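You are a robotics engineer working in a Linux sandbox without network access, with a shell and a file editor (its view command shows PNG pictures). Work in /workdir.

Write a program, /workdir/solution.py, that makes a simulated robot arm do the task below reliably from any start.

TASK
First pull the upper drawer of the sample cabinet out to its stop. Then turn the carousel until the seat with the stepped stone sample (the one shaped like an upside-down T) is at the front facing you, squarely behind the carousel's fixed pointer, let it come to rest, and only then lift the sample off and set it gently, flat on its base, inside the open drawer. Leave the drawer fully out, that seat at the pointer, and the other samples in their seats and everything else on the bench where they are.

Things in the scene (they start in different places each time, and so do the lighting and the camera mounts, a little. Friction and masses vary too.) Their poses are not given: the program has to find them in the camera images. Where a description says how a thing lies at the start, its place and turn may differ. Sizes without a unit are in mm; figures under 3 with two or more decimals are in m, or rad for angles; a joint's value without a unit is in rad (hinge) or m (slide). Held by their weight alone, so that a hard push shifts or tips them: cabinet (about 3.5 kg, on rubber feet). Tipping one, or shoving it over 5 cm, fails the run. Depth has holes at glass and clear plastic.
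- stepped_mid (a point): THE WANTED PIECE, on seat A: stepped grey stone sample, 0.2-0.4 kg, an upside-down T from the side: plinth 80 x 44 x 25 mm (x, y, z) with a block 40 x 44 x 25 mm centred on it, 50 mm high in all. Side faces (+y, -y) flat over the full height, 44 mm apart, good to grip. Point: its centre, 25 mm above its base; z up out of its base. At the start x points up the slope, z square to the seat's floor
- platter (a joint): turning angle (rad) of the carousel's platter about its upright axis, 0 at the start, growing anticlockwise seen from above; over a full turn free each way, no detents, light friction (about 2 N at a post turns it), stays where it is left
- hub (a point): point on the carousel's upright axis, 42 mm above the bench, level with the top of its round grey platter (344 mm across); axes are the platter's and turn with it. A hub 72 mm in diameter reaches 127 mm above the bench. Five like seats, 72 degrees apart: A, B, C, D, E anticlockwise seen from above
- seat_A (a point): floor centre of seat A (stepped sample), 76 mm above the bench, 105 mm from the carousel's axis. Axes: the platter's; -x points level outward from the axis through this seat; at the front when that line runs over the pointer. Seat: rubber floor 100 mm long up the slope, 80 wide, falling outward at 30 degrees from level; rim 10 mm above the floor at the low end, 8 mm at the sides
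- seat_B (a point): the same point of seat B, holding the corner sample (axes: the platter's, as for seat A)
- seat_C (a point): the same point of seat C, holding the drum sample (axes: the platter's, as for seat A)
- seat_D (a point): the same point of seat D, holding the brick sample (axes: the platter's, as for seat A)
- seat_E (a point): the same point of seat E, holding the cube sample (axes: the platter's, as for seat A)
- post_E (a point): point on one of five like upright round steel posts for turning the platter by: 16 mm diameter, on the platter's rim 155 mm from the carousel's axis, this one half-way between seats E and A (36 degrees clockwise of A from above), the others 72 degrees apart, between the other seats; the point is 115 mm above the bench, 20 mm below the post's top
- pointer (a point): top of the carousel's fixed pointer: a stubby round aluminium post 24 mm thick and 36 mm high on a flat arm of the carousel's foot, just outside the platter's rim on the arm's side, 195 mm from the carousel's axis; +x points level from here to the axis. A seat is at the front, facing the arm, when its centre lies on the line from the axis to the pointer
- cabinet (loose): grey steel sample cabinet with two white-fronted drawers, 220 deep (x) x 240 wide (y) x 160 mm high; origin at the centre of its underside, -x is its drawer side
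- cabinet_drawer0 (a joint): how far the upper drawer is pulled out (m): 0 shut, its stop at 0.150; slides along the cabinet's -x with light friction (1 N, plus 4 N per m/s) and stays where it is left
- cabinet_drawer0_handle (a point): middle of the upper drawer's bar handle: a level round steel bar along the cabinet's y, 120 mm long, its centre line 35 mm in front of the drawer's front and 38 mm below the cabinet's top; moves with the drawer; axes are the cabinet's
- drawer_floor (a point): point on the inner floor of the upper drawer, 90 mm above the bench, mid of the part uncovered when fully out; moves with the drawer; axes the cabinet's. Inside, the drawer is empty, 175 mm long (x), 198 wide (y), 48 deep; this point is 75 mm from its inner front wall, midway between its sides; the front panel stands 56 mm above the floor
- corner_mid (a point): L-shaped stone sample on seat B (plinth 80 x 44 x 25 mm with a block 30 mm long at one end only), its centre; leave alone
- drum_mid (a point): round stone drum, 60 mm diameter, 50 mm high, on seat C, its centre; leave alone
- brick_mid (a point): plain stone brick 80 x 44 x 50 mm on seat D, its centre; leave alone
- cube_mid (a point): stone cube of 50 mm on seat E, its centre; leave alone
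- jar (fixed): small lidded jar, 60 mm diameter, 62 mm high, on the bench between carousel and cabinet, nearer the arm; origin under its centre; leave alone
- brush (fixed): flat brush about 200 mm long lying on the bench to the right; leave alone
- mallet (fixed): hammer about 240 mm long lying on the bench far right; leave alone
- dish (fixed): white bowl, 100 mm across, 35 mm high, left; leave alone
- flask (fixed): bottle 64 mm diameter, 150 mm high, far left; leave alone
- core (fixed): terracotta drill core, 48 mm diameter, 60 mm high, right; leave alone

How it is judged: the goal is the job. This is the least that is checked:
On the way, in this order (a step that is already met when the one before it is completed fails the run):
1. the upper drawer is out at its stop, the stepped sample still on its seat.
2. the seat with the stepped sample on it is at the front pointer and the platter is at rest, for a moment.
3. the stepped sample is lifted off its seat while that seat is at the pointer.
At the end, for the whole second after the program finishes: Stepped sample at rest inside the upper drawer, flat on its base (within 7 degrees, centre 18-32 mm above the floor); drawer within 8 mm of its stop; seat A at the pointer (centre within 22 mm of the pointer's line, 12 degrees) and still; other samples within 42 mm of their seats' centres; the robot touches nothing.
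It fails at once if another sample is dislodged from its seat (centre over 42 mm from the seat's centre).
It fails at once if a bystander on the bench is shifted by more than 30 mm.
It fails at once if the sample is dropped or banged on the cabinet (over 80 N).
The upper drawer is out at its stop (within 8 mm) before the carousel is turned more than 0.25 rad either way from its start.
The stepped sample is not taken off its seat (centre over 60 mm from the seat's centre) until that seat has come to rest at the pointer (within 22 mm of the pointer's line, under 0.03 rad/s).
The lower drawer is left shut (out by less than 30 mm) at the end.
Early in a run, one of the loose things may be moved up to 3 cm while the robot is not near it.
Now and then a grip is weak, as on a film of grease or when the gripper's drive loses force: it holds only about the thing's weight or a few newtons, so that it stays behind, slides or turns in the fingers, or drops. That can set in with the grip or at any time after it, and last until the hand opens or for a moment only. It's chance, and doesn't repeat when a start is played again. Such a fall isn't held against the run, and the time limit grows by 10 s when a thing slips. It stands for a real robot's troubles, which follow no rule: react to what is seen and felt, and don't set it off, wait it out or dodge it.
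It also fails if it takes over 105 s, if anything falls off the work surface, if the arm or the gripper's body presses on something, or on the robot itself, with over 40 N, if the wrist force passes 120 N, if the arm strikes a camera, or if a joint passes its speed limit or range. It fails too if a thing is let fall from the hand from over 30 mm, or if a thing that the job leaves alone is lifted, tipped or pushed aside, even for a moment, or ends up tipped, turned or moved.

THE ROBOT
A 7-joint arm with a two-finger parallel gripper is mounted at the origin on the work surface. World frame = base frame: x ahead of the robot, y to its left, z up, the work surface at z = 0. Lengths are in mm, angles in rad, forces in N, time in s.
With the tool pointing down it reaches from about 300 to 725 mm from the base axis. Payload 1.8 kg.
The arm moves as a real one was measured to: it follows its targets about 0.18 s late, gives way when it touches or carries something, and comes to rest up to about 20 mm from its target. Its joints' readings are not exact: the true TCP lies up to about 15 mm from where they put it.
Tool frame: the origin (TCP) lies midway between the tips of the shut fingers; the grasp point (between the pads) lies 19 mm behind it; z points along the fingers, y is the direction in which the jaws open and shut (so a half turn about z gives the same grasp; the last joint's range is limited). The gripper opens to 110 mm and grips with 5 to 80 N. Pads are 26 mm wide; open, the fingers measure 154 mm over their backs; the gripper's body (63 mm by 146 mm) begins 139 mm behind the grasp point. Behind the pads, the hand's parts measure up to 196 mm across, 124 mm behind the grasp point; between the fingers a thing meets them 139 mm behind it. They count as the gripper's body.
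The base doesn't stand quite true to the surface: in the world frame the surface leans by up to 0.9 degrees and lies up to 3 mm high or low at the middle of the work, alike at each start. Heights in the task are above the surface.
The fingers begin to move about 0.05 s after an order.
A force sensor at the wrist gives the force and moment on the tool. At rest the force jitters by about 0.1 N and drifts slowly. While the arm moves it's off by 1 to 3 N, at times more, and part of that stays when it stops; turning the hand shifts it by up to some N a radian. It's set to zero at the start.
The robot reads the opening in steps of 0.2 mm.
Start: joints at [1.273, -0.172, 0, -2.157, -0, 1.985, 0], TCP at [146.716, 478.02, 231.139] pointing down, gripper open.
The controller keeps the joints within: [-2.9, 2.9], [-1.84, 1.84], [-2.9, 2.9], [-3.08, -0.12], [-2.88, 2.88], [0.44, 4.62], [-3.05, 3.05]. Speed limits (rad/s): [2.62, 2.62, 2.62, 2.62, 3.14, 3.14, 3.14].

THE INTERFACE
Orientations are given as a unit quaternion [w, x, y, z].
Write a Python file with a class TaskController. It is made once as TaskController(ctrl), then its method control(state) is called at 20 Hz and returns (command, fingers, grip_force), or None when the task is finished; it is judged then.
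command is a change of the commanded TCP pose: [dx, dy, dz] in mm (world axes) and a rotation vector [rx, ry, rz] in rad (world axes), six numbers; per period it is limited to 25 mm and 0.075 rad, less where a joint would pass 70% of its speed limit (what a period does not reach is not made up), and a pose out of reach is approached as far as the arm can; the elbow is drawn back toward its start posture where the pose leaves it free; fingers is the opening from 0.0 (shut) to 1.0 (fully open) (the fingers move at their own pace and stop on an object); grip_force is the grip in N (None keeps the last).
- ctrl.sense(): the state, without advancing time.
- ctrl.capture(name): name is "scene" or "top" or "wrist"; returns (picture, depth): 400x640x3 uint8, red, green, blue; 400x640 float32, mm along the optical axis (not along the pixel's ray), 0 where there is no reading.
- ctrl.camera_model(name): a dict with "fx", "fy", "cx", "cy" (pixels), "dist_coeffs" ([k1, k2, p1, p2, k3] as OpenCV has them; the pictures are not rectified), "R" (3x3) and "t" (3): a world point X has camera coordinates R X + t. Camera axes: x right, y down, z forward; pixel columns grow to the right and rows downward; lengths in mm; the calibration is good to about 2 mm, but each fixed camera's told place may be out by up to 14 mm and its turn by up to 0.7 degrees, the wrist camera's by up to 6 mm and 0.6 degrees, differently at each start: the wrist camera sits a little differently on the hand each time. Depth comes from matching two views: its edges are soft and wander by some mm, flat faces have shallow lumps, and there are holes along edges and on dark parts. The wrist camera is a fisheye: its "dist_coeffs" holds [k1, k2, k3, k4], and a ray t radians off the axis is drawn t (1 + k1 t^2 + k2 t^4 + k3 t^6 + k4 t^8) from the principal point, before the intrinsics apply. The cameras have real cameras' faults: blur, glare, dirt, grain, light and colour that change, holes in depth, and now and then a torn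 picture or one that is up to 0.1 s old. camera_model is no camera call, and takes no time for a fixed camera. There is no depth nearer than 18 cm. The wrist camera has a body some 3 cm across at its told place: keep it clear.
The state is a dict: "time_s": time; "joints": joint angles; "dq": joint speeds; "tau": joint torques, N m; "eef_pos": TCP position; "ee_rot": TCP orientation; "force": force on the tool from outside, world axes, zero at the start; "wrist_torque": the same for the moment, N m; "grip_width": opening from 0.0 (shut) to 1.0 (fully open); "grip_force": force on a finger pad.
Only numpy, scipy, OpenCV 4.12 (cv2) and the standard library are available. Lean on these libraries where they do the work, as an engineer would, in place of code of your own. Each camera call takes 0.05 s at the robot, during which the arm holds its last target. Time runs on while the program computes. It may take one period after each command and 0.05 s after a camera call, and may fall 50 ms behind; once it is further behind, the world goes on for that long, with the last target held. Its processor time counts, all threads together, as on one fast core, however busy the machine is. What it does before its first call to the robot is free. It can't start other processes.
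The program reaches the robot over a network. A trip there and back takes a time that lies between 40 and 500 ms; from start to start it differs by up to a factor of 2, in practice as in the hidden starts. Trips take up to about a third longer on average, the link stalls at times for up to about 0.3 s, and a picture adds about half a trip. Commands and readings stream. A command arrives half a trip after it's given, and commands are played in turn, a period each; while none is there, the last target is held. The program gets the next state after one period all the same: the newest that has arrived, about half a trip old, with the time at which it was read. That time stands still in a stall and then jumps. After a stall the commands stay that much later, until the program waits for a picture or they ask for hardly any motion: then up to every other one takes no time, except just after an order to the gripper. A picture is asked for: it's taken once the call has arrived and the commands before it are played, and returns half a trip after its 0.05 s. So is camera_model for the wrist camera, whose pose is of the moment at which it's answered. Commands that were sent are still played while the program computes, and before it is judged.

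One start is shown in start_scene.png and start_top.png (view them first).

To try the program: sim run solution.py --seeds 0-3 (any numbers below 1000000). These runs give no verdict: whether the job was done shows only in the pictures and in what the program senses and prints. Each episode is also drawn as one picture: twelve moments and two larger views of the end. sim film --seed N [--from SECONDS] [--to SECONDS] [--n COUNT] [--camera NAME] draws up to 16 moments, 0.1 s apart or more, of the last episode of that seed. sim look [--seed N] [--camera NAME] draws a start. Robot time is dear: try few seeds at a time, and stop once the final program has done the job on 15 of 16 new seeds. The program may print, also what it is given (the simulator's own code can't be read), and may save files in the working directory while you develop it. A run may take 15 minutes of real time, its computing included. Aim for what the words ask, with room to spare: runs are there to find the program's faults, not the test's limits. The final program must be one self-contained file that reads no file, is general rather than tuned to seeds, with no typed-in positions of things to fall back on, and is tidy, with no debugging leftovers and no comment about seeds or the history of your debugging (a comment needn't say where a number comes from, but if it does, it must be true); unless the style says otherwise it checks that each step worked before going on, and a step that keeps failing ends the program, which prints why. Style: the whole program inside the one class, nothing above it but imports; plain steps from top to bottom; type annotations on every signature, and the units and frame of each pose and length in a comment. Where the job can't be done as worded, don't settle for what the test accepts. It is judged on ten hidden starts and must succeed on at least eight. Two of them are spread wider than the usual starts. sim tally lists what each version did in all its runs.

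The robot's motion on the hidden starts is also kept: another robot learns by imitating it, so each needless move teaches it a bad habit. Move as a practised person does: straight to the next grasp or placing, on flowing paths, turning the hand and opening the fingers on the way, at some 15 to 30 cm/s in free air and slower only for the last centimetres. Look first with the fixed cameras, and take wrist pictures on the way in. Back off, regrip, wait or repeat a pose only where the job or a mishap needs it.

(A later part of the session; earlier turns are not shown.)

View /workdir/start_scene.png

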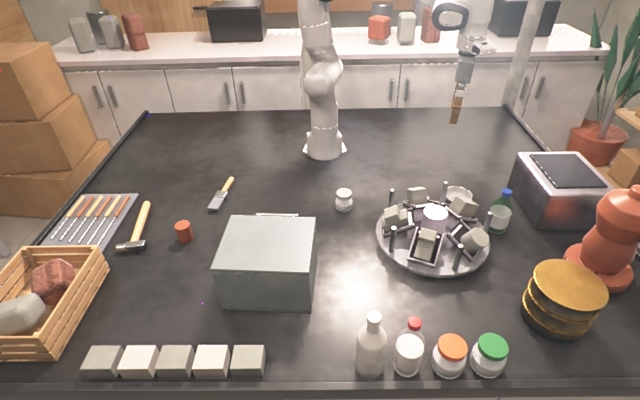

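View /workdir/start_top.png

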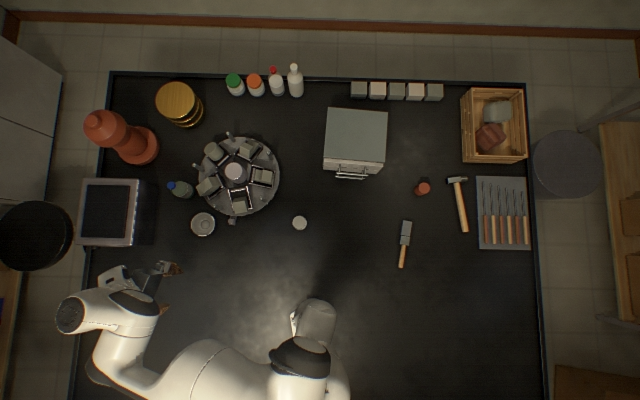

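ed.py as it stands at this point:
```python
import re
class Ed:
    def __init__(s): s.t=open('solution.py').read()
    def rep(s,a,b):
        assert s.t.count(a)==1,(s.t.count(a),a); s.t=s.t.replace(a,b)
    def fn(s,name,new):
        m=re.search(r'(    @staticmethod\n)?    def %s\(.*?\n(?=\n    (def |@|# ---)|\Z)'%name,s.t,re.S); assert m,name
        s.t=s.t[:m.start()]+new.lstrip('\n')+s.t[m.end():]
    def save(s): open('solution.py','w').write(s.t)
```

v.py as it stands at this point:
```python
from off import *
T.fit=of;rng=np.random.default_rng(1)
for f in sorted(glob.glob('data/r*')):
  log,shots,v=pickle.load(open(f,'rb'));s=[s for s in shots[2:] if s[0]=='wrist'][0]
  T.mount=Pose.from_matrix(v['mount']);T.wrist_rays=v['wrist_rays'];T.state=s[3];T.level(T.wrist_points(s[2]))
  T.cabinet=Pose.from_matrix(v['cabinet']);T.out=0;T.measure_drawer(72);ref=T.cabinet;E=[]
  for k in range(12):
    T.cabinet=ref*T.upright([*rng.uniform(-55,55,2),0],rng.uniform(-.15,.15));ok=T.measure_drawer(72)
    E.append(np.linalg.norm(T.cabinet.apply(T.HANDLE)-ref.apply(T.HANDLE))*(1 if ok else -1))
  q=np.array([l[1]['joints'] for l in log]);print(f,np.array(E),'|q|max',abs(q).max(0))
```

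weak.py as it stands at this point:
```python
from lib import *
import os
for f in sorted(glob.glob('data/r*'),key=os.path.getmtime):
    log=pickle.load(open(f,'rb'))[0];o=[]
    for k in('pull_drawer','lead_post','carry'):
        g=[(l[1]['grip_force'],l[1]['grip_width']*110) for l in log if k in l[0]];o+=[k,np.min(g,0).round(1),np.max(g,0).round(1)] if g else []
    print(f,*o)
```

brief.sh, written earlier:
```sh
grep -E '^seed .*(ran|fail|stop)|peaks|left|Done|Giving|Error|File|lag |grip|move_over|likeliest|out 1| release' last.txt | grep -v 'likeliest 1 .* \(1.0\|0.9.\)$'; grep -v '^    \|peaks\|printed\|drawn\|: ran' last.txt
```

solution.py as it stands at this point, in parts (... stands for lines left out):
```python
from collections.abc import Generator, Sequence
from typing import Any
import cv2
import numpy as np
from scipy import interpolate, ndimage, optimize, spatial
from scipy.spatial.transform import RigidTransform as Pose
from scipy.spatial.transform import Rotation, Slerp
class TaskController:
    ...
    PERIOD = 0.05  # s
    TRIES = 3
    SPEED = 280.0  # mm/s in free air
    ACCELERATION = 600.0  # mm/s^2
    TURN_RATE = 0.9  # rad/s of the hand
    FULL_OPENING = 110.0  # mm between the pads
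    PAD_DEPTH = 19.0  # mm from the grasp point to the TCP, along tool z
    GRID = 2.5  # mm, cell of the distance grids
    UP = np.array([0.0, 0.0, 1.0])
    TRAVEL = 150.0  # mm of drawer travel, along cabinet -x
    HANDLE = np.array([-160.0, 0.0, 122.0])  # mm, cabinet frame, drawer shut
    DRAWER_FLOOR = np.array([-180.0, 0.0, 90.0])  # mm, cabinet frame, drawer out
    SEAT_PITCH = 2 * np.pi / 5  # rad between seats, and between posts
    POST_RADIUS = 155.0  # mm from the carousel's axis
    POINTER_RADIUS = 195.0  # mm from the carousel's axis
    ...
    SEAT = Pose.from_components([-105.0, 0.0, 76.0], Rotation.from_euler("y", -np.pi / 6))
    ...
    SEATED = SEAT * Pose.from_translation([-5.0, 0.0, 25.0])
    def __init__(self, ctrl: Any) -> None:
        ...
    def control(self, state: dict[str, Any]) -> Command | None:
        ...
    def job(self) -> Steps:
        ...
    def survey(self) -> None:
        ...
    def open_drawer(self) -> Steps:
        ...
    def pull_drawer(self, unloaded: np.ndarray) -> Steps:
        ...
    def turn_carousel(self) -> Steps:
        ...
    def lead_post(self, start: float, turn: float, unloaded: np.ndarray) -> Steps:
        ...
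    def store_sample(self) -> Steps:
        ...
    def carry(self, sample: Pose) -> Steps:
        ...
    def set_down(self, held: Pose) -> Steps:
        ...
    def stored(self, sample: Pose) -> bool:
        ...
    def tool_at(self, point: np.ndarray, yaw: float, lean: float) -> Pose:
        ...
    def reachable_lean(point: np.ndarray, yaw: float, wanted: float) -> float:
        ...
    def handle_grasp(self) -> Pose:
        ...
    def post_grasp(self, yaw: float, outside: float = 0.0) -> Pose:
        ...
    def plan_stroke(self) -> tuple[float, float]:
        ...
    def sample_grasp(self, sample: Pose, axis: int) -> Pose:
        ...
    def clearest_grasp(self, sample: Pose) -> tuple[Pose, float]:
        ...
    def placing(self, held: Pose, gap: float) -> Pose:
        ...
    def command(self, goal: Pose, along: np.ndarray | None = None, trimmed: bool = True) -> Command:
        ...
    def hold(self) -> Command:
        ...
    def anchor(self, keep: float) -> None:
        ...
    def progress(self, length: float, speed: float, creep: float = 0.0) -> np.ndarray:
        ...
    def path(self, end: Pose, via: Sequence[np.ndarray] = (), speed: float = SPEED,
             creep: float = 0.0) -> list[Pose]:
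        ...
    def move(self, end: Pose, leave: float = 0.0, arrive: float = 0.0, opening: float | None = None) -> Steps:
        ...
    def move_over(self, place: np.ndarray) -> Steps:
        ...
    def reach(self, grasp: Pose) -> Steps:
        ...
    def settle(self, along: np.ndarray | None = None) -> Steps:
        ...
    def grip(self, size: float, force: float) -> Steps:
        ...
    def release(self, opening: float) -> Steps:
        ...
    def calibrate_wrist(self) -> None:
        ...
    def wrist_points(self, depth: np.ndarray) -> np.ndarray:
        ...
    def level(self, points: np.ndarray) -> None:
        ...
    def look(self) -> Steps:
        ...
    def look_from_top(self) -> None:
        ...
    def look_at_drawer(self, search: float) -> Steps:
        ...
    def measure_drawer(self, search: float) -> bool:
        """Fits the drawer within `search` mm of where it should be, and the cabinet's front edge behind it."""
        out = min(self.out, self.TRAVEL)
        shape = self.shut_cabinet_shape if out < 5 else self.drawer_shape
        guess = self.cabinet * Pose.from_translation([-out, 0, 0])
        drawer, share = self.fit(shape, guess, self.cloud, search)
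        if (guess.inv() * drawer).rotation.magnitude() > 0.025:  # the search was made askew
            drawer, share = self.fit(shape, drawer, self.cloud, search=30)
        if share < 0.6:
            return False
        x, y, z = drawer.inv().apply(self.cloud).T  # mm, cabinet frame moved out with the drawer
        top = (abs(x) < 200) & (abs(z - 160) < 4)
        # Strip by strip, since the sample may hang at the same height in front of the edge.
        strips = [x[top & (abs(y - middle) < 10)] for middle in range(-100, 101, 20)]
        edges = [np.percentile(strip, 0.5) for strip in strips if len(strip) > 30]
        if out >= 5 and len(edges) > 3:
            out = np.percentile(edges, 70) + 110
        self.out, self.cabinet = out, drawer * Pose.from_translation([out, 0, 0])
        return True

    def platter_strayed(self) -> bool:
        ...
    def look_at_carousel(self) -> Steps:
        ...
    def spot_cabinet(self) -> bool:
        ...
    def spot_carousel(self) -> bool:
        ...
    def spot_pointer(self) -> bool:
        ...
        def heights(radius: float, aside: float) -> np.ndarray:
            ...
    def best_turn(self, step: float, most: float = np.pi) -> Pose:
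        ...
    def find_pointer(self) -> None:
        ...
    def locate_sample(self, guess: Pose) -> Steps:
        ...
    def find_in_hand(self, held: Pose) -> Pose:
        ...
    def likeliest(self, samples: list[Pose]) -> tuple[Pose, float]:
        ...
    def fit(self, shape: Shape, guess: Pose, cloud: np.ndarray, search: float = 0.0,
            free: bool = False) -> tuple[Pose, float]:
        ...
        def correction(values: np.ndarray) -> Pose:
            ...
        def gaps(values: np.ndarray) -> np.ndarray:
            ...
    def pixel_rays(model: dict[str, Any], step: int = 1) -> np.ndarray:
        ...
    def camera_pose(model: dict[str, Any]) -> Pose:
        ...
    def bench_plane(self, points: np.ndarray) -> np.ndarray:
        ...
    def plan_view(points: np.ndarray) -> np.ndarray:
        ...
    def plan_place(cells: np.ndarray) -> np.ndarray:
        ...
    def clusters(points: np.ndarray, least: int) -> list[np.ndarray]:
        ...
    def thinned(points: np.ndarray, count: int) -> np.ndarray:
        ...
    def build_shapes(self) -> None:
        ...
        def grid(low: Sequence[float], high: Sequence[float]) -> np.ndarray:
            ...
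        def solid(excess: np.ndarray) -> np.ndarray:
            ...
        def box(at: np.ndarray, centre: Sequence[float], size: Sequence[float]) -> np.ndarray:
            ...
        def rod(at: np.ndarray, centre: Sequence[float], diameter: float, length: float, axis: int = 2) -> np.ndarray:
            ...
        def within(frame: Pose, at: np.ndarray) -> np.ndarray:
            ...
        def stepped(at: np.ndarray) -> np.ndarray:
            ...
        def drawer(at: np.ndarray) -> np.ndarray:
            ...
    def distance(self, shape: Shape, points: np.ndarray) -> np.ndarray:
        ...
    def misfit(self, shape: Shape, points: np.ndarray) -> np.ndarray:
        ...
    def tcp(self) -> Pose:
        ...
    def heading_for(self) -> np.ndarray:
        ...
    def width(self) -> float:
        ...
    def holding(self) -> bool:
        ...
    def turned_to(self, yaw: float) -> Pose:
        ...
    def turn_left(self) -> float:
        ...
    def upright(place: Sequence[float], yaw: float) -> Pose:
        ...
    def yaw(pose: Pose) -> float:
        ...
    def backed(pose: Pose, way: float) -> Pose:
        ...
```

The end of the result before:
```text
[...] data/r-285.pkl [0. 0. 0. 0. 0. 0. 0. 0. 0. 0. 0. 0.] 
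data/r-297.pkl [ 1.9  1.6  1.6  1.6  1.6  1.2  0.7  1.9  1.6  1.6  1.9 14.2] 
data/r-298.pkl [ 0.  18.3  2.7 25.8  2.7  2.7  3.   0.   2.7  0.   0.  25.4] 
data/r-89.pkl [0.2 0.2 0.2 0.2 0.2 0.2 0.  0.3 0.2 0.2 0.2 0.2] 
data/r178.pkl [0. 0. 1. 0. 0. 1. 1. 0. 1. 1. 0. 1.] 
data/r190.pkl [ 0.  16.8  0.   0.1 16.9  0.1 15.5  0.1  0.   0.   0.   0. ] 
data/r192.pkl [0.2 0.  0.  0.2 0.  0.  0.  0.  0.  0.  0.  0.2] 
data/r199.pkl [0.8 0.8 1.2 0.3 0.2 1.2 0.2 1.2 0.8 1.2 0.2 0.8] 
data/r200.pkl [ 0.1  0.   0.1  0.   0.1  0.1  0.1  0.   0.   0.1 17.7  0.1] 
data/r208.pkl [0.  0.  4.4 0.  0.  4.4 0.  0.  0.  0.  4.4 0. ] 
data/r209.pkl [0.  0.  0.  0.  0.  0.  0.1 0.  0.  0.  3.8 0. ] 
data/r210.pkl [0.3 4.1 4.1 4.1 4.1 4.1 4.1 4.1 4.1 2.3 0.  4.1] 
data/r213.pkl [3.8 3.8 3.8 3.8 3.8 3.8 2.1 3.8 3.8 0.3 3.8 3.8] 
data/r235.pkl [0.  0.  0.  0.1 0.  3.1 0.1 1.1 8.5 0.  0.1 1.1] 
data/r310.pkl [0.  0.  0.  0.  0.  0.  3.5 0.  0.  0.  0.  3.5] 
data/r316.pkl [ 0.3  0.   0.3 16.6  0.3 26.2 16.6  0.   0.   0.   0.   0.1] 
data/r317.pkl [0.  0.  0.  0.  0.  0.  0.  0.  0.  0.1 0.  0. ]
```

```bash
cd /workdir; cat > e8.py <<'E'
from ed import Ed
e=Ed()
e.rep('''        top = (abs(x) < 200) & (abs(z - 160) < 4)
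''','''        bar = y[(np.hypot(x - self.HANDLE[0], z - self.HANDLE[2]) < 9) & (abs(y) < 90)]
        if out < 5 and len(bar) > 40 and bar.max() > 25:  # a finger hides one end; the other is at y = 60 mm
            drawer = drawer * Pose.from_translation([0, bar.max() - 60, 0])
        top = (abs(x) < 200) & (abs(z - 160) < 4)
''')
e.save()
E
python3 e8.py; OPENBLAS_NUM_THREADS=1 python3 v.py | cut -d'|' -f1; awk 'length>120' solution.py
cat solution.py wrap.py > dev.py && sim run dev.py --seeds 100-107 > last.txt; cp last.txt f1.txt; sh brief.sh; grep 'shut_cab' last.txt; python3 weak.py | tail -8
```

```text
9.380639791488647
data/r-156.pkl [0. 0. 0. 0. 0. 0. 0. 0. 0. 0. 0. 0.] 
data/r-198.pkl [0. 0. 0. 0. 0. 0. 0. 0. 0. 0. 0. 0.] 
data/r-241.pkl [0. 0. 0. 0. 0. 0. 0. 0. 0. 0. 0. 0.] 
data/r-265.pkl [0.  0.  0.  0.  0.  0.  0.  0.1 0.1 0.  0.  0. ] 
data/r-266.pkl [0. 0. 0. 0. 0. 0. 0. 0. 0. 0. 0. 0.] 
data/r-268.pkl [0. 0. 0. 0. 0. 0. 0. 0. 0. 0. 0. 0.] 
data/r-285.pkl [0. 0. 0. 0. 0. 0. 0. 0. 0. 0. 0. 0.] 
data/r-297.pkl [0. 0. 0. 0. 0. 0. 0. 0. 0. 0. 0. 0.] 
data/r-298.pkl [ 0.   2.   0.   0.1  0.   0.   0.   0.   0.   0.   0.  11.6] 
data/r-89.pkl [0. 0. 0. 0. 0. 0. 0. 0. 0. 0. 0. 0.] 
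data/r178.pkl [0. 0. 0. 0. 0. 0. 0. 0. 0. 0. 0. 0.] 
data/r190.pkl [ 0.   3.9  0.   0.   3.7  0.   3.7 38.7  0.   0.   0.   0. ] 
data/r192.pkl [0. 0. 0. 0. 0. 0. 0. 0. 0. 0. 0. 0.] 
data/r199.pkl [0. 0. 0. 0. 0. 0. 0. 0. 0. 0. 0. 0.] 
data/r200.pkl [0.  0.  0.  0.  0.  0.  0.  0.  0.  0.  1.1 0. ] 
data/r208.pkl [0. 0. 0. 0. 0. 0. 0. 0. 0. 0. 0. 0.] 
data/r209.pkl [0.  0.  0.  0.  0.  0.  0.1 0.  0.  0.  0.1 0. ] 
data/r210.pkl [0.1 0.1 0.1 0.1 0.1 0.1 0.1 0.1 0.1 0.1 0.1 0. ] 
data/r213.pkl [0.1 0.1 0.1 0.1 0.1 0.1 0.1 0.1 0.1 0.  0.1 0.1] 
data/r235.pkl [0.  0.  0.  0.  0.  0.  0.  0.2 9.9 0.  0.  0.1] 
data/r310.pkl [0.  0.  0.  0.  0.  0.  0.1 0.  0.  0.  0.  0. ] 
data/r316.pkl [ 0.   0.   0.   2.5  0.  12.7  0.9  0.   0.   0.   0.   0. ] 
data/r317.pkl [ 0.  0.  0.  0.  0. 12.  0.  0.  0.  0.  0.  0.] 
seed 100: ran (28.28 s, 0.72 s of it while the program computed)
  peaks (forces smoothed over 0.04 s; joint_speed as a share of its limit): {'wrist_N': 11.05, 'joint_speed': 0.6}
    6.5 grip err [-5.5 -0.1 -3. ] F [0.  0.2 0.2] w 29.1 g 0
    8.9 release err [0. 0. 0.] F [ 5.3  1.6 -3.1] w 8.0 g 25
          pointer -7.4 left -76.9
    13.0 grip err [-0.9 -1.7 -0.6] F [-0.3 -0.1 -0.2] w 50.0 g 0
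    15.7 release err [0. 0. 0.] F [-1.6 -0.3  1.4] w 13.4 g 20
          pointer -7.6 left -0.9
    19.4 grip err [-6.8 -2.6 -0.7] F [-0.   0.2 -0.2] w 71.9 g 0
          out 149.0 -> 146.5 True
    24.6 release err [0. 0. 0.] F [-1.8  1.5  5.4] w 41.8 g 45
          out 146.5 -> 150.6 True
          end left -0.3 False
    Done: the sample stands in the open drawer.
    lag 4 q4min -2.75 file 118
seed 101: ran (31.41 s, 0.72 s of it while the program computed)
  peaks (forces smoothed over 0.04 s; joint_speed as a share of its limit): {'wrist_N': 19.21, 'joint_speed': 0.58}
    5.1 release err [0. 0. 0.] F [-9.6 -4.  13.3] w 28.9 g 11
    8.1 grip err [-4.2 -2.8 -0.6] F [-0.1 -0.  -0.1] w 29.1 g 0
    10.6 release err [0. 0. 0.] F [ 5.5  0.3 -3.5] w 8.0 g 25
          pointer 2.4 left -66.2
    15.6 grip err [-1.3 -1.2  3.2] F [-0.1  0.2 -0.6] w 50.0 g 0
    18.0 release err [0. 0. 0.] F [-0.7 -0.7  1.3] w 13.4 g 20
          pointer 2.2 left -3.4
    21.8 grip err [-6.   3.7 -1.6] F [-0.   0.3  0.2] w 71.9 g 0
          out 147.1 -> 151.0 True
    27.5 release err [0. 0. 0.] F [-1.3 -1.4  6.6] w 42.1 g 45
          out 151.0 -> 150.1 True
          end left -3.6 False
    Done: the sample stands in the open drawer.
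    lag 5 q4min -2.77 file -131
seed 102: ran (30.88 s, 0.82 s of it while the program computed)
  peaks (forces smoothed over 0.04 s; joint_speed as a share of its limit): {'wrist_N': 12.62, 'joint_speed': 0.65}
    6.8 grip err [-2.3  2.4 -2.4] F [-0.1  0.3 -0.1] w 29.1 g 0
    9.2 release err [0. 0. 0.] F [ 5.7  1.2 -4.7] w 8.0 g 25
          pointer -2.7 left -87.4
    14.1 grip err [-3.7 -0.7 -1.8] F [ 0.3  0.2 -0.3] w 50.0 g 0
    17.0 release err [0. 0. 0.] F [-1.5 -0.7  0.7] w 13.7 g 20
          pointer -2.6 left 0.2
    20.9 grip err [-4.  -5.3  0.2] F [-0.3  0.2 -0.4] w 71.9 g 0
          out 148.5 -> 152.9 True
    26.9 release err [0. 0. 0.] F [-0.9  1.3  1.1] w 42.1 g 45
          out 152.9 -> 149.6 True
          end left 1.4 False
    Done: the sample stands in the open drawer.
    lag 5 q4min -2.69 file 303
seed 103: ran (27.28 s, 0.97 s of it while the program computed)
  peaks (forces smoothed over 0.04 s; joint_speed as a share of its limit): {'wrist_N': 8.52, 'joint_speed': 0.62}
    5.4 grip err [-1.7  0.9 -0.7] F [ 0.3  0.2 -0.3] w 29.1 g 0
    7.6 release err [0. 0. 0.] F [ 5.5 -1.7 -4.2] w 8.0 g 25
          pointer 6.7 left -63.8
    12.2 grip err [-0.3  0.   0.3] F [ 0.1 -0.2 -0.4] w 50.0 g 0
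    14.4 release err [0. 0. 0.] F [ 1.6 -1.5 -3.5] w 13.4 g 20
          pointer 6.5 left -2.4
    18.1 grip err [-3.   3.3 -2.1] F [-0.1 -0.2 -0.5] w 71.9 g 0
          out 148.2 -> 151.5 True
    23.7 release err [0. 0. 0.] F [-2.7  0.7  2.3] w 42.3 g 45
          out 151.5 -> 149.4 True
          end left -2.7 False
    Done: the sample stands in the open drawer.
    lag 3 q4min -2.76 file -220
seed 104: ran (28.12 s, 0.76 s of it while the program computed)
  peaks (forces smoothed over 0.04 s; joint_speed as a share of its limit): {'wrist_N': 10.17, 'joint_speed': 0.63}
    6.2 grip err [-0.9  0.8 -2. ] F [-0.1  0.1 -0.4] w 29.1 g 0
    8.4 release err [0. 0. 0.] F [ 6.  -0.2 -4.7] w 8.0 g 25
          pointer -5.9 left -85.6
    12.8 grip err [-2.9  0.  -0.8] F [-0.1  0.5 -0.3] w 50.0 g 0
    15.4 release err [0. 0. 0.] F [-2.  -0.4  1.4] w 13.4 g 20
          pointer -5.9 left -1.1
    19.0 grip err [-5.1 -5.  -0.7] F [ 0.3  0.1 -0.8] w 71.9 g 0
          out 148.9 -> 152.3 True
    24.5 release err [0. 0. 0.] F [-0.9  0.8  2. ] w 41.8 g 45
          out 152.3 -> 149.9 True
          end left -1.1 False
    Done: the sample stands in the open drawer.
    lag 3 q4min -2.76 file 192
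seed 105: ran (29.57 s, 0.64 s of it while the program computed)
  peaks (forces smoothed over 0.04 s; joint_speed as a share of its limit): {'wrist_N': 12.02, 'joint_speed': 0.63}
    6.7 grip err [-4.9  0.8 -2.2] F [ 0.  -0.5  0.3] w 29.1 g 0
    9.2 release err [0. 0. 0.] F [ 5.   2.  -3.3] w 8.0 g 25
          pointer 0.5 left -48.3
    14.1 grip err [-2.   0.8 -1.6] F [-0.2 -0.2 -0.1] w 50.0 g 0
    16.2 release err [0. 0. 0.] F [-0.3 -1.5  0.9] w 13.4 g 20
          pointer 1.5 left -0.5
    20.2 grip err [-6.6 -1.2 -2.1] F [ 0.2 -0.5  0.2] w 71.9 g 0
          out 149.9 -> 152.4 True
    25.7 release err [0. 0. 0.] F [-0.2  0.4  0.5] w 42.1 g 45
          out 152.4 -> 150.8 True
          end left 1.6 False
    Done: the sample stands in the open drawer.
    lag 5 q4min -2.75 file 141
seed 106: ran (29.74 s, 0.68 s of it while the program computed)
  peaks (forces smoothed over 0.04 s; joint_speed as a share of its limit): {'wrist_N': 11.97, 'joint_speed': 0.6}
    5.7 grip err [-5.2 -1.7 -2.1] F [-0.1  0.1 -0.4] w 29.1 g 0
    8.2 release err [0. 0. 0.] F [ 5.  -1.6 -1.6] w 8.0 g 25
          pointer -0.4 left -101.1
    13.3 grip err [ 0.7 -1.1  4.2] F [ 0.2  0.3 -0.8] w 50.0 g 0
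    16.2 release err [0. 0. 0.] F [ 4.6 -3.  -4. ] w 13.4 g 20
          pointer -0.0 left -3.4
    20.1 grip err [-3.3  1.4 -2. ] F [-0.  -0.7  0.2] w 71.9 g 0
          out 148.9 -> 151.5 True
    26.0 release err [0. 0. 0.] F [-2.3 -0.1  6.4] w 42.1 g 45
          out 151.5 -> 150.2 True
          end left -2.6 False
    Done: the sample stands in the open drawer.
    lag 4 q4min -2.76 file -222
seed 107: ran (29.45 s, 0.67 s of it while the program computed)
  peaks (forces smoothed over 0.04 s; joint_speed as a share of its limit): {'wrist_N': 11.6, 'joint_speed': 0.6}
    6.9 grip err [-4.7  2.2 -1.6] F [0.5 0.4 0.1] w 29.1 g 0
    9.4 release err [0. 0. 0.] F [ 5.6  3.5 -2.7] w 8.0 g 25
          pointer 5.3 left -36.7
    14.4 grip err [-4.3 -2.  -2.2] F [-0.3 -0.  -0.3] w 50.0 g 0
    16.3 release err [0. 0. 0.] F [-1.4 -0.7  1.7] w 13.4 g 20
          pointer 5.1 left -0.1
    20.2 grip err [-6.7 -1.4 -1.6] F [-0.2 -0.  -0.1] w 71.9 g 0
          out 149.6 -> 151.4 True
    25.6 release err [0. 0. 0.] F [-1.7  1.7  6.2] w 41.8 g 45
          out 151.4 -> 151.8 True
          end left 0.7 False
    Done: the sample stands in the open drawer.
    lag 5 q4min -2.76 file 173
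8 run
          fit shut_cabinet_shape [ 741.2 -162.9    7. ] [6.8 0.  0. ] d [22.1 32.6  2.7] 1.0
          fit shut_cabinet_shape [759.  251.4  12.1] [-1.7  0.   0. ] d [11.5  1.4  3.5] 1.0
          fit shut_cabinet_shape [759.  251.4  12.1] [-1.7  0.   0. ] d [ 0. -0.  0.] 1.0
          fit shut_cabinet_shape [734.7 252.6  12.3] [-1.8  0.   0. ] d [-24.2   0.6   0.2] 1.0
          fit shut_cabinet_shape [ 717.5 -223.2    1.6] [1.5 0.  0. ] d [-24.  -21.2   4.4] 1.0
          fit shut_cabinet_shape [ 717.5 -223.2    1.6] [1.5 0.  0. ] d [ 0. -0. -0.] 1.0
          fit shut_cabinet_shape [688.2  92.7   7.9] [2.6 0.  0. ] d [ -3.3 -37.3   2.4] 1.0
          fit shut_cabinet_shape [688.1  92.6   7.9] [2.5 0.  0. ] d [-0. -0.  0.] 1.0
          fit shut_cabinet_shape [ 678.  -246.9    7.6] [-1.4  0.   0. ] d [ -1.5 -26.9   2. ] 1.0
          fit shut_cabinet_shape [ 765.4 -201.2    7.1] [1.3 0.  0. ] d [7.9 0.8 3.5] 1.0
          fit shut_cabinet_shape [785.6 176.6  11.1] [-5.1  0.   0. ] d [33.3 -1.4  3.9] 1.0
          fit shut_cabinet_shape [ 748.4 -186.9    4. ] [9. 0. 0.] d [ -2.7 -14.4   2.4] 1.0
data/r118.pkl pull_drawer [25.  8.] [25.  8.] lead_post [20.  13.4] [20.1 13.7] carry [45.  41.8] [45.  41.8]
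data/r-220.pkl pull_drawer [25.  8.] [25.  8.] lead_post [19.9 13.4] [20.  13.9] carry [44.5 42.3] [44.6 42.3]
data/r303.pkl pull_drawer [25.  8.] [25.1  8. ] lead_post [19.9 13.4] [20.1 13.9] carry [44.8 42.1] [44.8 42.1]
data/r-131.pkl pull_drawer [25.  8.] [25.  8.] lead_post [19.9 13.4] [20.1 13.7] carry [44.8 42.1] [44.8 42.1]
data/r192.pkl pull_drawer [25.  8.] [25.  8.] lead_post [20.  13.4] [20.  13.7] carry [44.9 41.8] [44.9 41.8]
data/r-222.pkl pull_drawer [25.  8.] [25.  8.] lead_post [20.  13.4] [20.  13.4] carry [44.9 42.1] [44.9 42.1]
data/r141.pkl pull_drawer [25.  8.] [25.  8.] lead_post [20.  13.4] [20.  13.7] carry [44.7 42.1] [44.7 42.1]
data/r173.pkl pull_drawer [25.  8.] [25.  8.] lead_post [20.  13.4] [20.  13.4] carry [44.9 41.8] [45.  41.8]
```

```bash
cd /workdir; sim run solution.py --seeds 108-115 | grep -v drawn; python3 - <<'E'
import cv2,glob,numpy as np
t=[]
for s in range(100,116):
    im=cv2.imread(glob.glob(f'pics/film_*_{s}.png')[-1])
    a=np.hstack([cv2.resize(im[675:1075,100:520],(262,250)),cv2.resize(im[760:970,730:1070],(405,250),interpolation=cv2.INTER_CUBIC)])
    cv2.putText(a,str(s),(5,22),0,.7,(0,255,255),2);t.append(a)
for n,k in(('a',0),('b',8)): cv2.imwrite(n+'.png',np.vstack([np.hstack(t[i:i+2]) for i in range(k,k+8,2)]))
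E
```

View /workdir/a.png

View /workdir/b.png

```text
seed 108: ran (30.05 s, 0.52 s of it while the program computed)
  peaks (forces smoothed over 0.04 s; joint_speed as a share of its limit): {'wrist_N': 13.02, 'joint_speed': 0.64}
  printed:
    Done: the sample stands in the open drawer.
seed 109: ran (29.61 s, 0.37 s of it while the program computed)
  peaks (forces smoothed over 0.04 s; joint_speed as a share of its limit): {'wrist_N': 11.95, 'joint_speed': 0.52}
  printed:
    Done: the sample stands in the open drawer.
seed 110: ran (26.37 s, 0.51 s of it while the program computed)
  peaks (forces smoothed over 0.04 s; joint_speed as a share of its limit): {'wrist_N': 12.06, 'joint_speed': 0.55}
  printed:
    Done: the sample stands in the open drawer.
seed 111: ran (27.13 s, 0.47 s of it while the program computed)
  peaks (forces smoothed over 0.04 s; joint_speed as a share of its limit): {'wrist_N': 12.36, 'joint_speed': 0.61}
  printed:
    Done: the sample stands in the open drawer.
seed 112: ran (28.35 s, 0.49 s of it while the program computed)
  peaks (forces smoothed over 0.04 s; joint_speed as a share of its limit): {'wrist_N': 11.25, 'joint_speed': 0.6}
  printed:
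    Done: the sample stands in the open drawer.
seed 113: ran (26.92 s, 0.57 s of it while the program computed)
  peaks (forces smoothed over 0.04 s; joint_speed as a share of its limit): {'wrist_N': 9.52, 'joint_speed': 0.61}
  printed:
    Done: the sample stands in the open drawer.
seed 114: ran (27.74 s, 0.37 s of it while the program computed)
  peaks (forces smoothed over 0.04 s; joint_speed as a share of its limit): {'wrist_N': 8.73, 'joint_speed': 0.57}
  printed:
    Done: the sample stands in the open drawer.
seed 115: ran (35.97 s, 0.68 s of it while the program computed)
  peaks (forces smoothed over 0.04 s; joint_speed as a share of its limit): {'wrist_N': 21.2, 'joint_speed': 0.56}
  printed:
    Done: the sample stands in the open drawer.
8 run
```

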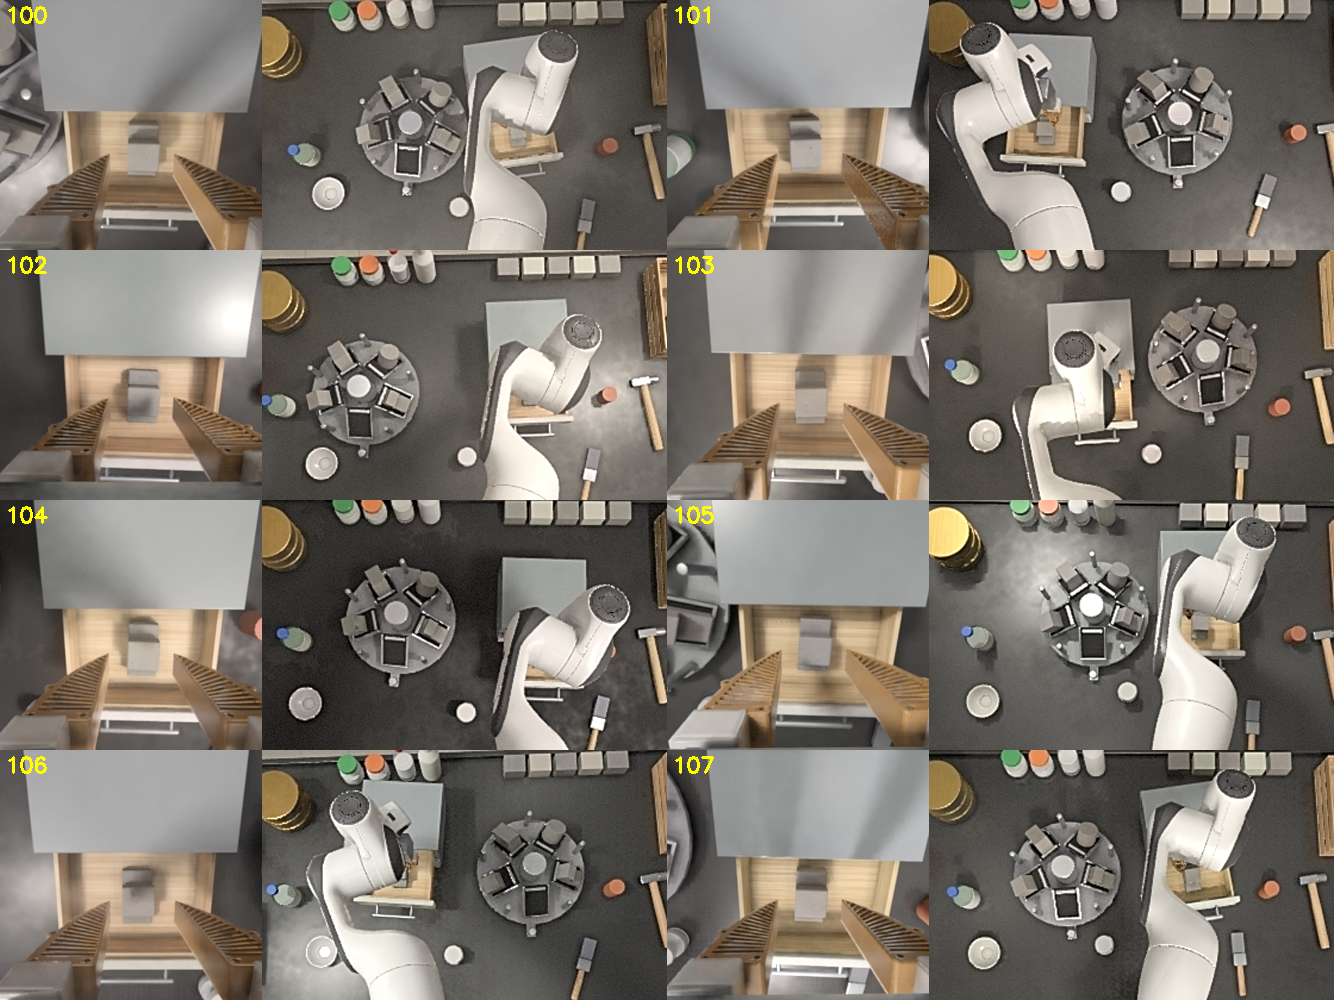

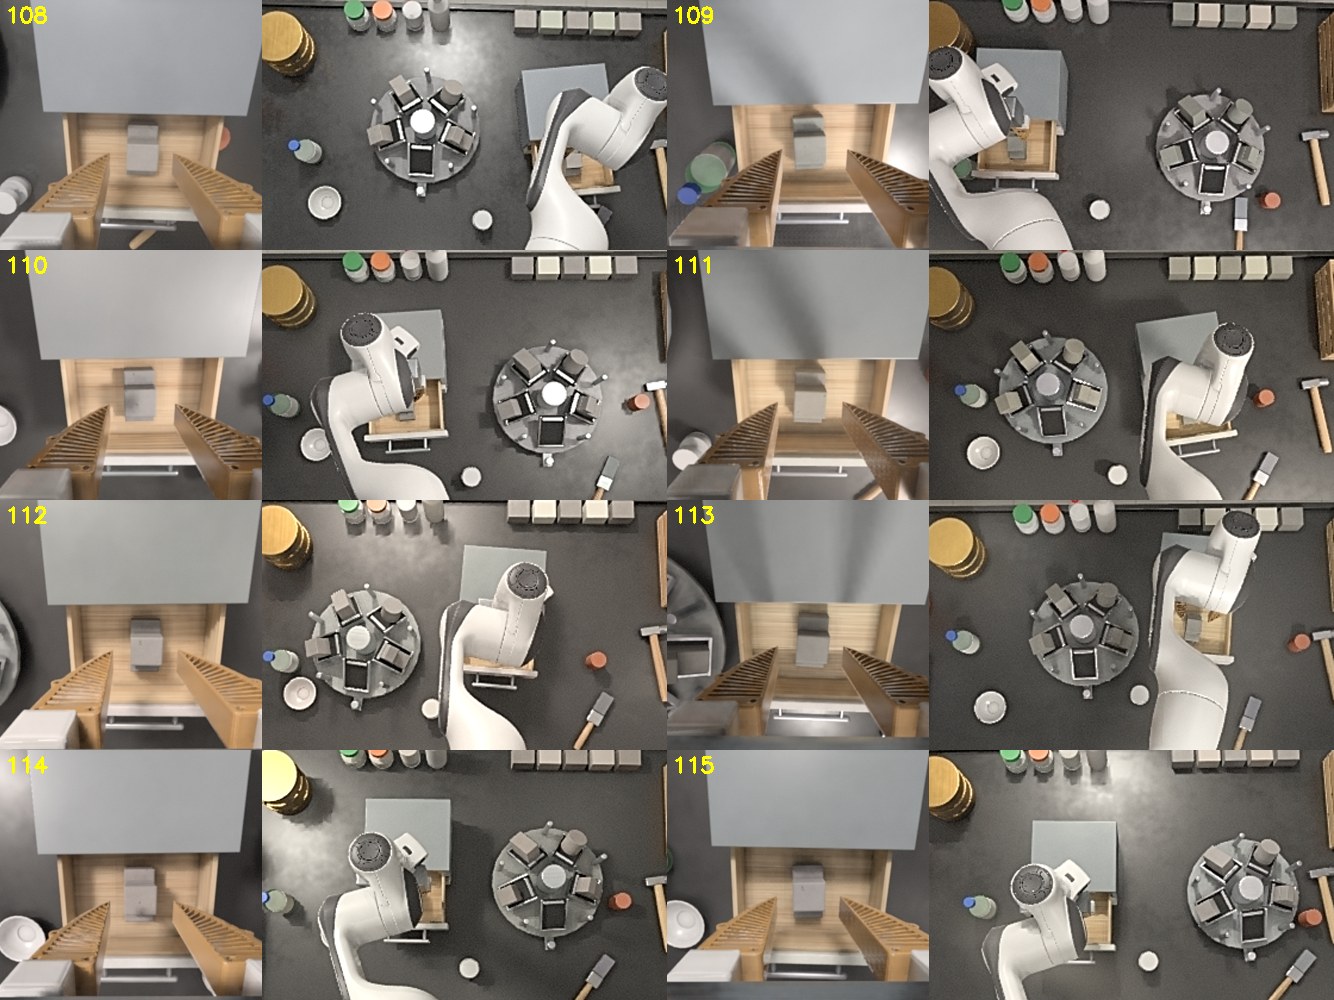

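```bash
cd /workdir; cp $(ls pics/film_*_115.png) a.png; f=$(sim film --seed 115 --from 2.5 --to 14.5 --n 16 --camera wrist | sed 's/.*picture: //'); cp $f b.png; sim tally
```

View /workdir/a.png

View /workdir/b.png

```text
versions 1-4: 14 runs
version 5, dev.py: 4 runs, on seeds 2-5; peak wrist force 19 N, highest fall 0 mm
version 6, dev.py: 8 runs, on seeds 6-13; peak wrist force 14 N, highest fall 0 mm
version 7, drop_test.py: 1 runs, on seeds 6; peak wrist force 12 N, highest fall 0 mm
version 8, drop_test.py: 1 runs, on seeds 8; peak wrist force 9 N, highest fall 23 mm
version 9, drop_test.py: 1 runs, on seeds 9; peak wrist force 12 N, highest fall 57 mm
version 10, drop_test.py: 1 runs, on seeds 10; peak wrist force 11 N, highest fall 21 mm
version 11, drop_test.py: 1 runs, on seeds 11; peak wrist force 11 N, highest fall 0 mm
version 12, drop_test.py: 1 runs, on seeds 10; peak wrist force 32 N, highest fall 1 mm
version 13, drop_test.py: 1 runs, on seeds 11; peak wrist force 9 N, highest fall 0 mm
version 14, drop_test.py: 1 runs, on seeds 10; peak wrist force 11 N, highest fall 2 mm
version 15, dev.py: 8 runs, on seeds 100-107; peak wrist force 19 N, highest fall 0 mm
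version 16, solution.py as it stands: 8 runs, on seeds 108-115; peak wrist force 21 N, highest fall 0 mm
```

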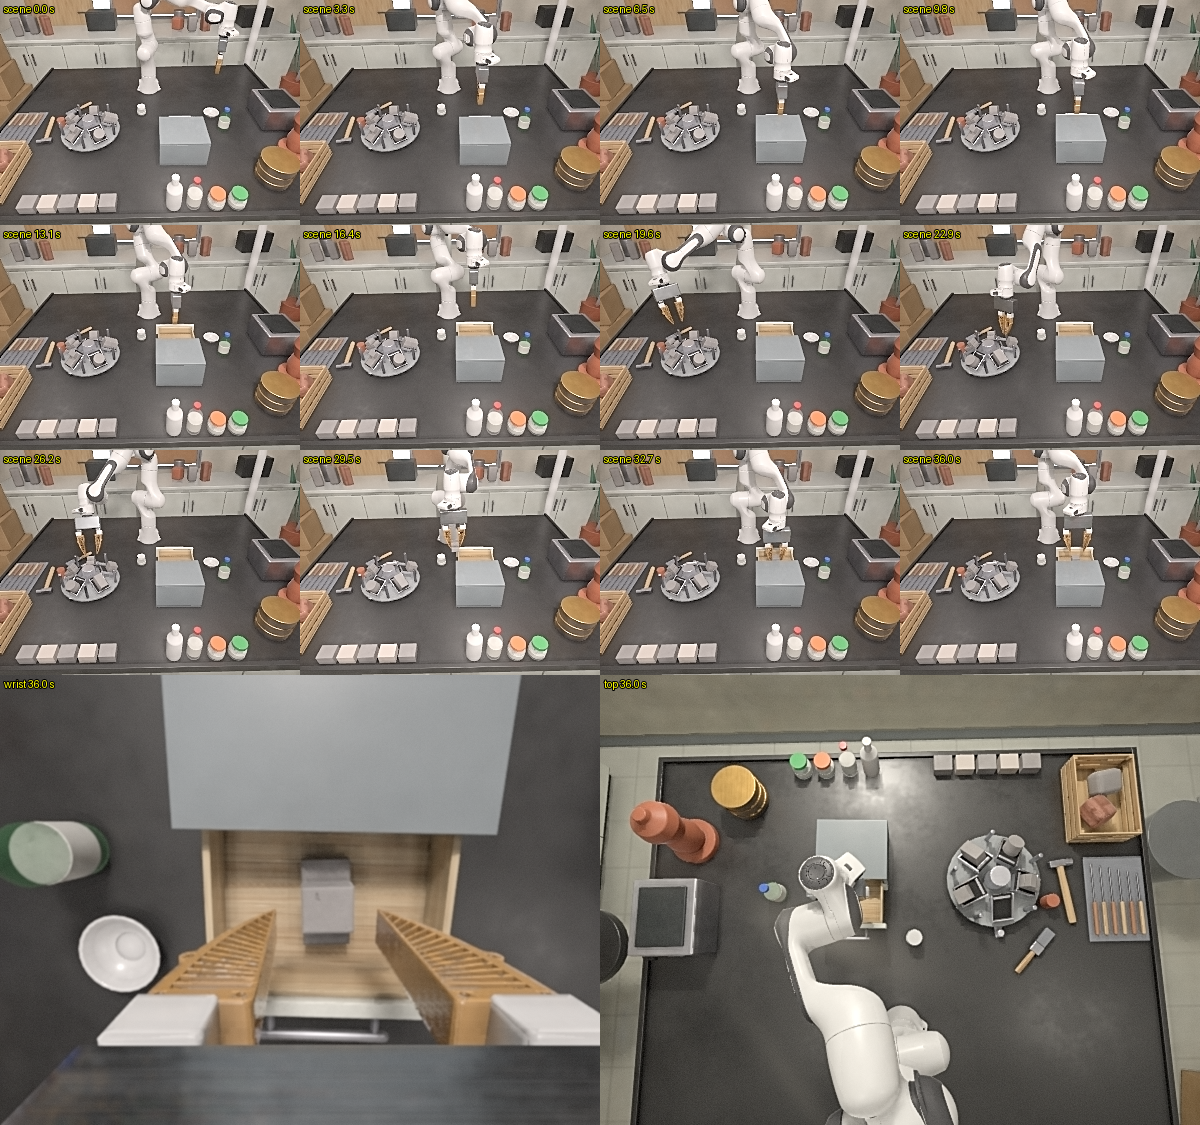

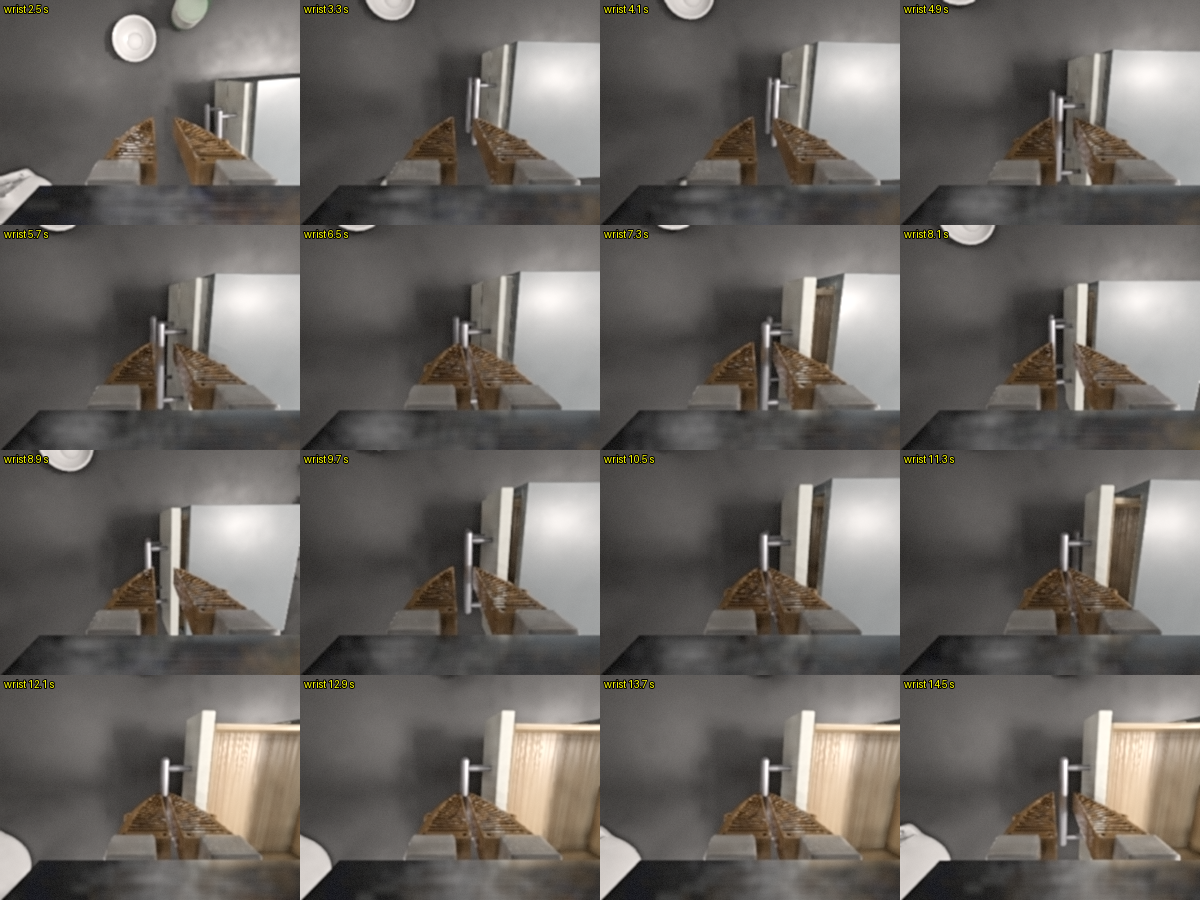

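```bash
cd /workdir; mkdir -p dev; mv data a.png b.png c.png brief.sh last.txt f1.txt dev/; for f in *.py; do [ $f = solution.py ] || mv $f dev/; done; rm -rf __pycache__; python3 - <<'E'
import ast
t=ast.parse(open('solution.py').read())
print([type(n).__name__ for n in t.body])
print('unannotated:',[f.name for f in ast.walk(t) if isinstance(f,ast.FunctionDef) and (f.returns is None or any(a.annotation is None and a.arg!='self' for a in f.args.args))])
E
grep -n -i 'seed\|open(\|print(' solution.py; cat solution.py dev/wrap.py | cmp - dev/dev.py && echo same; sim tally | tail -1; ls
```

```text
['ImportFrom', 'ImportFrom', 'Import', 'Import', 'ImportFrom', 'ImportFrom', 'ImportFrom', 'ClassDef']
unannotated: []
77:            print(f"Giving up: {reason}")
94:        print("Done: the sample stands in the open drawer.")
same
version 16, solution.py as it stands: 8 runs, on seeds 108-115; peak wrist force 21 N, highest fall 0 mm
dev
pics
solution.py
start_scene.png
start_top.png
```

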